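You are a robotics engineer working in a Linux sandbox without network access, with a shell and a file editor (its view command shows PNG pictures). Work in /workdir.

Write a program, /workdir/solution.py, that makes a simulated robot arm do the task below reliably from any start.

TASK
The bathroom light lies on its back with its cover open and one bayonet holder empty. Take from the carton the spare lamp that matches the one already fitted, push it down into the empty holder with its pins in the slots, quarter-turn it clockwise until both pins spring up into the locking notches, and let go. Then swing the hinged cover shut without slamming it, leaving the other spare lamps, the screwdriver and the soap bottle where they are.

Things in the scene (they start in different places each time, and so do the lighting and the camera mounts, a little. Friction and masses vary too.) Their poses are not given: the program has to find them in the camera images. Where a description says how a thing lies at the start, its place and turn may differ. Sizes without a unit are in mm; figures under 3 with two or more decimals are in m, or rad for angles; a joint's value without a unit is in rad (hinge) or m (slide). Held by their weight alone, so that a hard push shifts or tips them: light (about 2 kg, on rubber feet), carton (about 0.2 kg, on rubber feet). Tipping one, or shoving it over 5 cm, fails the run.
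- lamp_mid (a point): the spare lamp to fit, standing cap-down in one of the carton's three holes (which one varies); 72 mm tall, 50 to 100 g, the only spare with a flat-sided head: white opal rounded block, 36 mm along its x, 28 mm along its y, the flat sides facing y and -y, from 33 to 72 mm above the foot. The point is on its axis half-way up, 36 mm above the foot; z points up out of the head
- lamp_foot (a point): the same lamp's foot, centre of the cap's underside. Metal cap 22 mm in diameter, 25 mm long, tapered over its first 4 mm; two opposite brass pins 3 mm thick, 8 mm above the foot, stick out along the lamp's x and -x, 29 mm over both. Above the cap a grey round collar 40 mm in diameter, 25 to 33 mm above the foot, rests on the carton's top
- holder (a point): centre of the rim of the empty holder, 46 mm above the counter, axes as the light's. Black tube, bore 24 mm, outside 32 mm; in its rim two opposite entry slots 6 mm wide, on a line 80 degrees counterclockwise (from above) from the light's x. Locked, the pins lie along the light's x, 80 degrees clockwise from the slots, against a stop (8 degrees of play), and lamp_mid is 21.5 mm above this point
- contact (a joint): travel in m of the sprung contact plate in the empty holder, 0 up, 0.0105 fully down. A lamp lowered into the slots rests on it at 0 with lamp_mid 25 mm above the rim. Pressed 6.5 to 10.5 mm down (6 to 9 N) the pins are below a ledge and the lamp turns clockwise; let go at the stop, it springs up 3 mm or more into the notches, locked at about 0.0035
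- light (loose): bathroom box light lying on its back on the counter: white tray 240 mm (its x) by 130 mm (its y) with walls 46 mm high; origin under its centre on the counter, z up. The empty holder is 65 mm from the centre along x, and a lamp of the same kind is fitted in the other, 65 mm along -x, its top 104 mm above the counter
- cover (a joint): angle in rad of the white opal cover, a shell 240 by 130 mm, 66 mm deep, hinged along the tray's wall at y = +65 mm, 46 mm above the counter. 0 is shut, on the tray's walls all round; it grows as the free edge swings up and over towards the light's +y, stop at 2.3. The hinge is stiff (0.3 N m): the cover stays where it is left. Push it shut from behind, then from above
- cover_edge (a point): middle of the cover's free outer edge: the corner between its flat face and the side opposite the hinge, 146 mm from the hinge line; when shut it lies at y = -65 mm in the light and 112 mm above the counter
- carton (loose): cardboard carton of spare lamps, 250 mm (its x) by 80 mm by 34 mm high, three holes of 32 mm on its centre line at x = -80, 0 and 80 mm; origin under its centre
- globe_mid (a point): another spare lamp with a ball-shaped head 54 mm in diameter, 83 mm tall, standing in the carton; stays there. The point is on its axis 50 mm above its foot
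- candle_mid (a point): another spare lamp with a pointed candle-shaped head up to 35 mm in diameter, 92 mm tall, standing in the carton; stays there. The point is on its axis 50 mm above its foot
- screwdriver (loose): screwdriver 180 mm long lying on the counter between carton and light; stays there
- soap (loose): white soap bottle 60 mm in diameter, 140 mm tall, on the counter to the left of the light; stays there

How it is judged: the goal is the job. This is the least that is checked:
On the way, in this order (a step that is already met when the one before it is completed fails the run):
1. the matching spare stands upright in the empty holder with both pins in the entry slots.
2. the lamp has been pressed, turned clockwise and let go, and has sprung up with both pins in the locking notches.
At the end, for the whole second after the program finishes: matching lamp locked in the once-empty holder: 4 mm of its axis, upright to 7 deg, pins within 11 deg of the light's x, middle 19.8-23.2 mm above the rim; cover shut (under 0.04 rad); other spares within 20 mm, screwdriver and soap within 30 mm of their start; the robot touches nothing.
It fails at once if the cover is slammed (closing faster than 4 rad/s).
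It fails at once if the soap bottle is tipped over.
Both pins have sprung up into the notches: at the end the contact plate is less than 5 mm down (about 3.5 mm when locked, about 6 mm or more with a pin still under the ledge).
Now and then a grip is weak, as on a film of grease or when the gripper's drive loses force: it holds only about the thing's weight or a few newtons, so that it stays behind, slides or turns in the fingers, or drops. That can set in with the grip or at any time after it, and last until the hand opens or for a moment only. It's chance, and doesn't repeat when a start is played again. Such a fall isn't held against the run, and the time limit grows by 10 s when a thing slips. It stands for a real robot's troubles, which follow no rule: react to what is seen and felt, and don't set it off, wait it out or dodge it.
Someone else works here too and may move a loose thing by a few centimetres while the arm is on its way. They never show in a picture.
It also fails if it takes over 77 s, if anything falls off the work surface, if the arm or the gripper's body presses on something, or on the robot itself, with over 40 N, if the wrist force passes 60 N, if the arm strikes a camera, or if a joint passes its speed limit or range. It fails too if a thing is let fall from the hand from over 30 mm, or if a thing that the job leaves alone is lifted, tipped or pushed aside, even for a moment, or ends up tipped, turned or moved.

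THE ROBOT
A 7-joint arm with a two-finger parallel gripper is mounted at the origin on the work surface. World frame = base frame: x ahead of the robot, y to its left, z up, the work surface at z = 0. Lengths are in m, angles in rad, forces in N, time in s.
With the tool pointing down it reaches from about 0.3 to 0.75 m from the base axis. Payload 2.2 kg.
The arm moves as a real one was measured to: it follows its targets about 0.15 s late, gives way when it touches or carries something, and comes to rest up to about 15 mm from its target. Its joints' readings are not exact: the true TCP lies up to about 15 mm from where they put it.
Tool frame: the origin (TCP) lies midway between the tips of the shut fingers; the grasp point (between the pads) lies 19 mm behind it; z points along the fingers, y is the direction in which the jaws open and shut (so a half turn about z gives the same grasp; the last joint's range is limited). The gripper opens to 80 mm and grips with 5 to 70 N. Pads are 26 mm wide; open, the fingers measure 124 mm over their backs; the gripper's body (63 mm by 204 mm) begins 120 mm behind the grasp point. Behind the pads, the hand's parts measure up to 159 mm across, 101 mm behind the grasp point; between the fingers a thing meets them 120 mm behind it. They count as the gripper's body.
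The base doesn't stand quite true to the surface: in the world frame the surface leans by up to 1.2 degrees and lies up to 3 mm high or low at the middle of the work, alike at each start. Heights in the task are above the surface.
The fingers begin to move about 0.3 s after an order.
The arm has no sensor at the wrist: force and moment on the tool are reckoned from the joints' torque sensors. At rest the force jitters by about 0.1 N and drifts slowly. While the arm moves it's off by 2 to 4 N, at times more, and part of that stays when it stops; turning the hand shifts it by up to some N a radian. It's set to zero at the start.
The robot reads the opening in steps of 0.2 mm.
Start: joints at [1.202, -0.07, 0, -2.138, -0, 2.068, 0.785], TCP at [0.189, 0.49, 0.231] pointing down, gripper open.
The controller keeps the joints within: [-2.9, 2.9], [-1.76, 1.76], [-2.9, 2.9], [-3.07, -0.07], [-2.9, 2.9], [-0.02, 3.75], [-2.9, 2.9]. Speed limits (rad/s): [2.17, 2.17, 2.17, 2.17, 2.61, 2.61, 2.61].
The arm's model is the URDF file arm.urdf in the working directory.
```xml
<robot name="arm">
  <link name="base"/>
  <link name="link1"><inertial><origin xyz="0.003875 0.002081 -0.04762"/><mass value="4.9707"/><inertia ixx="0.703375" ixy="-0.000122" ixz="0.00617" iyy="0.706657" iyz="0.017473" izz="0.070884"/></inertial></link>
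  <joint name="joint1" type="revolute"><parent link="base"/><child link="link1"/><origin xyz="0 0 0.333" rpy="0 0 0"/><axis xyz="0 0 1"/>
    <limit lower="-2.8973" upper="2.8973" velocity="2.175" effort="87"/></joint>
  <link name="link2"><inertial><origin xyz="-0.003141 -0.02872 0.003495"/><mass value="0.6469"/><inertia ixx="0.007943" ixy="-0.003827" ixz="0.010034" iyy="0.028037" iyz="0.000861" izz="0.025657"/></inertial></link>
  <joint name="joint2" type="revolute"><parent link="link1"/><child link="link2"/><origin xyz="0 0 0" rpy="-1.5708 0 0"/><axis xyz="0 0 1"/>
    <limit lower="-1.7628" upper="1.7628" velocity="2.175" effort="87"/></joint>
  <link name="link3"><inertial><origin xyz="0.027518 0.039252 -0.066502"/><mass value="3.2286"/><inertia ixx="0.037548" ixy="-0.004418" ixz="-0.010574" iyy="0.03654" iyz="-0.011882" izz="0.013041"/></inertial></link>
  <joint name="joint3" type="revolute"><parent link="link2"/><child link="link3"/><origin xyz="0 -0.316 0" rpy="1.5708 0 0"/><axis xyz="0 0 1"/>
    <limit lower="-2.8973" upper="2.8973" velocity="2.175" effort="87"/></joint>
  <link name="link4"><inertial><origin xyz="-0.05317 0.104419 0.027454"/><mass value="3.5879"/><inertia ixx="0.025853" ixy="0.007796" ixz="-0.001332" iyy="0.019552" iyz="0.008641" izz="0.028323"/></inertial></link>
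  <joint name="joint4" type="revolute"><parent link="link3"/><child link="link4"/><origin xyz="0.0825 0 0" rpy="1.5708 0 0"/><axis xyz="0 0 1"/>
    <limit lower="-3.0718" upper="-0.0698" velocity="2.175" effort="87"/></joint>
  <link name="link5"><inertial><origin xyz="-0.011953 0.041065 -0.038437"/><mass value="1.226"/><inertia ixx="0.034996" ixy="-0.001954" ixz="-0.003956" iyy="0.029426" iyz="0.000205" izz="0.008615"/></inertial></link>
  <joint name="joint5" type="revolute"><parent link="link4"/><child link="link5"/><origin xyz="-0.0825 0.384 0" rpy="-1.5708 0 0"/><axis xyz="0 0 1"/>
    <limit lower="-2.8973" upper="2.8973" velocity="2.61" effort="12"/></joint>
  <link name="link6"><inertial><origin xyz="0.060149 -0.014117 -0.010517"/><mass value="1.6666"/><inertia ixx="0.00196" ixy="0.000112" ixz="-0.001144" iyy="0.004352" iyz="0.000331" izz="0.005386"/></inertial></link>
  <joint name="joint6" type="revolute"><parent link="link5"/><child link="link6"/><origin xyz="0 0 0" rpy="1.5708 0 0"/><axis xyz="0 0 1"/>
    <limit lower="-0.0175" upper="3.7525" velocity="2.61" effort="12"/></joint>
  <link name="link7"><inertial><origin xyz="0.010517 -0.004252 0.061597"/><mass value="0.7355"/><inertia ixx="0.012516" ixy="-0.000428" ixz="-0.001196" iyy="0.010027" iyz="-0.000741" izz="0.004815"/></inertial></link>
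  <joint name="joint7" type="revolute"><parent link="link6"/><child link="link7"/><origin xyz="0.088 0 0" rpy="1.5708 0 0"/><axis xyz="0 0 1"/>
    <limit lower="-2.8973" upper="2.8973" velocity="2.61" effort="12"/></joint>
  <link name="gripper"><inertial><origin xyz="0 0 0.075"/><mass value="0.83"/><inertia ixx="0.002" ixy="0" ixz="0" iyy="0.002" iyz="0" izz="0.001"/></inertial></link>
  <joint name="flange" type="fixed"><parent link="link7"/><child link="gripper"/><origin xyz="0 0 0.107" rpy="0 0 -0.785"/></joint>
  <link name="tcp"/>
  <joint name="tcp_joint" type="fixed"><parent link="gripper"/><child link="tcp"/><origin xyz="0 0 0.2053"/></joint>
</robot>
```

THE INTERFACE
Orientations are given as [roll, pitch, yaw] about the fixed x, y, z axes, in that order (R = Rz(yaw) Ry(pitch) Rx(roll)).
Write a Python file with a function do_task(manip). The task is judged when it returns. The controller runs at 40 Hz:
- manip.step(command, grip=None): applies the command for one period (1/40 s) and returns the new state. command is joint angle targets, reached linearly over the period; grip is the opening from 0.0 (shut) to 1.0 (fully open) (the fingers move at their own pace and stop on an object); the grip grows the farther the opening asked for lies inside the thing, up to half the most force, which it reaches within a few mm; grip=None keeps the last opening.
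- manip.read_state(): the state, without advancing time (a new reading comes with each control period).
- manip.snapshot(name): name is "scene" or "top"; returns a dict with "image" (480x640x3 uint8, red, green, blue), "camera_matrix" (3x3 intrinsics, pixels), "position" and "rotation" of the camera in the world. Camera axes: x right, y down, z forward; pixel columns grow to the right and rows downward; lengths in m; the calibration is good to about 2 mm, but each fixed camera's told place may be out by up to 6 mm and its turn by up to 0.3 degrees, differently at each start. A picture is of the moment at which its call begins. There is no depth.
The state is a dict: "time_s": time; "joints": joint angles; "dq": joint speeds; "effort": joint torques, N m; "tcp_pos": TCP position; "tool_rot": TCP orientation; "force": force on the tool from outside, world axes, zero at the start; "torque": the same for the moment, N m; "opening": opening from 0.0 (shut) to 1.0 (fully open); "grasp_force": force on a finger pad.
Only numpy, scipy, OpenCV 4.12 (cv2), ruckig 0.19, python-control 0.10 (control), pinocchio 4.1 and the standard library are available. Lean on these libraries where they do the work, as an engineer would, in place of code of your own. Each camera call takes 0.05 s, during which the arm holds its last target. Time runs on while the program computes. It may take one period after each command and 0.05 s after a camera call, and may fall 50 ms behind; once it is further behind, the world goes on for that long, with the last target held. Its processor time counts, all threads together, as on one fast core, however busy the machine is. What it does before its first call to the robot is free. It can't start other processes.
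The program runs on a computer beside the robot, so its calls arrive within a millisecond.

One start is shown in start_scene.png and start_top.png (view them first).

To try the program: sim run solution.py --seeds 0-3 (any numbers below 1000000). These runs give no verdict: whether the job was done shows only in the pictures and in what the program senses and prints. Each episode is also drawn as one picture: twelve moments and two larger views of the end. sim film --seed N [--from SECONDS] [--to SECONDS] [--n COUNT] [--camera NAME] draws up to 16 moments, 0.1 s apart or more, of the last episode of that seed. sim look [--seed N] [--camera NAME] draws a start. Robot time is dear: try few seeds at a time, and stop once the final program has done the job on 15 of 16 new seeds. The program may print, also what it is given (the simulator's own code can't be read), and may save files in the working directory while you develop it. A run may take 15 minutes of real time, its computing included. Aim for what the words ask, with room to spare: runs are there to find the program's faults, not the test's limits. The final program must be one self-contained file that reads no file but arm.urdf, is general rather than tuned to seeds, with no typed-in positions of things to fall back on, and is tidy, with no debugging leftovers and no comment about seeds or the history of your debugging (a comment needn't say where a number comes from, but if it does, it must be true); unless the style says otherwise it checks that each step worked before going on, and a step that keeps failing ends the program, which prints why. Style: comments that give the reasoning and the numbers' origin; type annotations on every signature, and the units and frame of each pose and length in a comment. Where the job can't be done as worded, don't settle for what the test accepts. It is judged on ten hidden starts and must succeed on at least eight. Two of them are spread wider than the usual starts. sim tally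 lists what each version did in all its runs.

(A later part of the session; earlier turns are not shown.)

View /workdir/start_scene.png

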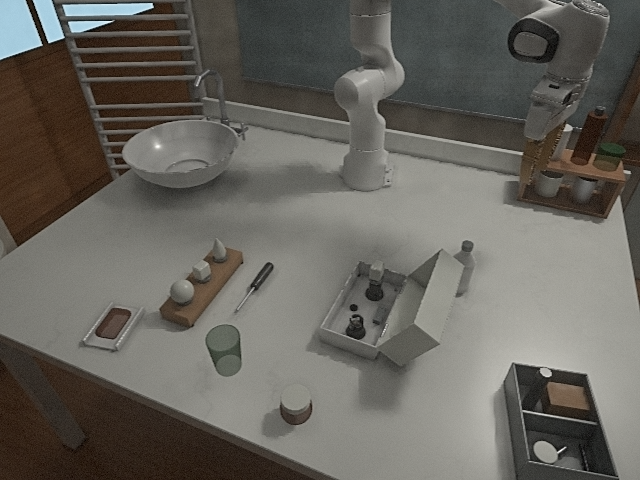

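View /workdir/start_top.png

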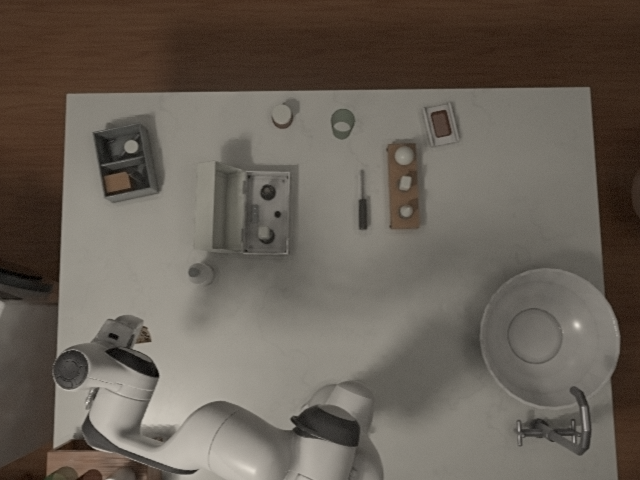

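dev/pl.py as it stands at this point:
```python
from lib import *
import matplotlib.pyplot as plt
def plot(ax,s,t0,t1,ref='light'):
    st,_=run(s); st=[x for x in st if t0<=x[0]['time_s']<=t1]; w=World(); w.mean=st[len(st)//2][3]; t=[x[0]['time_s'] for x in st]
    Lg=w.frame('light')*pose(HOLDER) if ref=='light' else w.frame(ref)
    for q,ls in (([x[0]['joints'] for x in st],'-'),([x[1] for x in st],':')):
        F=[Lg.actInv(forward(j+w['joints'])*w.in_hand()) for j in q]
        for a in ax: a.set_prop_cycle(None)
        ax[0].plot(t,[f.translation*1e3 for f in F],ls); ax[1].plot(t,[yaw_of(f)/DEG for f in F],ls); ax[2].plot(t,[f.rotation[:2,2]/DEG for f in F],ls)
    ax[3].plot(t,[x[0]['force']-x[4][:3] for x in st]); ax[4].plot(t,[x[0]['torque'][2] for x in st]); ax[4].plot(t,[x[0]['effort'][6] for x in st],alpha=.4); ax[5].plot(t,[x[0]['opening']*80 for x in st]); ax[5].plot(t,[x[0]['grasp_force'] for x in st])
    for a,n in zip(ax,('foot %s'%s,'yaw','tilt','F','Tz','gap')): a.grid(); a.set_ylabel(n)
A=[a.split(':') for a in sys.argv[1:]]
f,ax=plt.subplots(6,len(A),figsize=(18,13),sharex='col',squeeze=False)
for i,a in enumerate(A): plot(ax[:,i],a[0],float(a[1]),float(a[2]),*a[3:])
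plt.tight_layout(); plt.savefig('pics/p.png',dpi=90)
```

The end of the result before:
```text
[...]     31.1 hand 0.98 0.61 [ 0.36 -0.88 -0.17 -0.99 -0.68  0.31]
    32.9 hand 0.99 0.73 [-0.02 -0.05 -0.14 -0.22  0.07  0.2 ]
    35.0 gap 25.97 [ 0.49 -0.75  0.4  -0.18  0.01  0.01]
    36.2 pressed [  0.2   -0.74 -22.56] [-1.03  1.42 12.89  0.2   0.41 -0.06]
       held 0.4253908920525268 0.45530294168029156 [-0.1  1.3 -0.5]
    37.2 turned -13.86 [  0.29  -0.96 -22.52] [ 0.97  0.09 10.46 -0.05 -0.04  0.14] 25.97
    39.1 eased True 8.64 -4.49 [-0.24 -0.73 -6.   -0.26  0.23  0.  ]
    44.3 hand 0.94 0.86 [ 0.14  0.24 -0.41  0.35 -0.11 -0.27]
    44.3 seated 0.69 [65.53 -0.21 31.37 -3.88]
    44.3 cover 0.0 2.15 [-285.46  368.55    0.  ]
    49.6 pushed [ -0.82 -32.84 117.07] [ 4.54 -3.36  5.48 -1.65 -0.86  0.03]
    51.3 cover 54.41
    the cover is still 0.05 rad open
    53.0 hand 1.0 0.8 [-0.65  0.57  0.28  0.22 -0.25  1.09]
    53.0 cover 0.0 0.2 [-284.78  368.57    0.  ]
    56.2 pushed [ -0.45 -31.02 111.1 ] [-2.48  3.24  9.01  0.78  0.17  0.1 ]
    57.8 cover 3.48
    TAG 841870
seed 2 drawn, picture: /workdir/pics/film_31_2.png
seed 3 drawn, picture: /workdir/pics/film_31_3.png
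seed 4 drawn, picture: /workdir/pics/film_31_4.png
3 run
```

View /workdir/pics/film_31_4.png

```bash
cd /workdir; python3 dev/pl.py 2:15:24 4:13.5:23 4:44.3:51
```

View /workdir/pics/p.png

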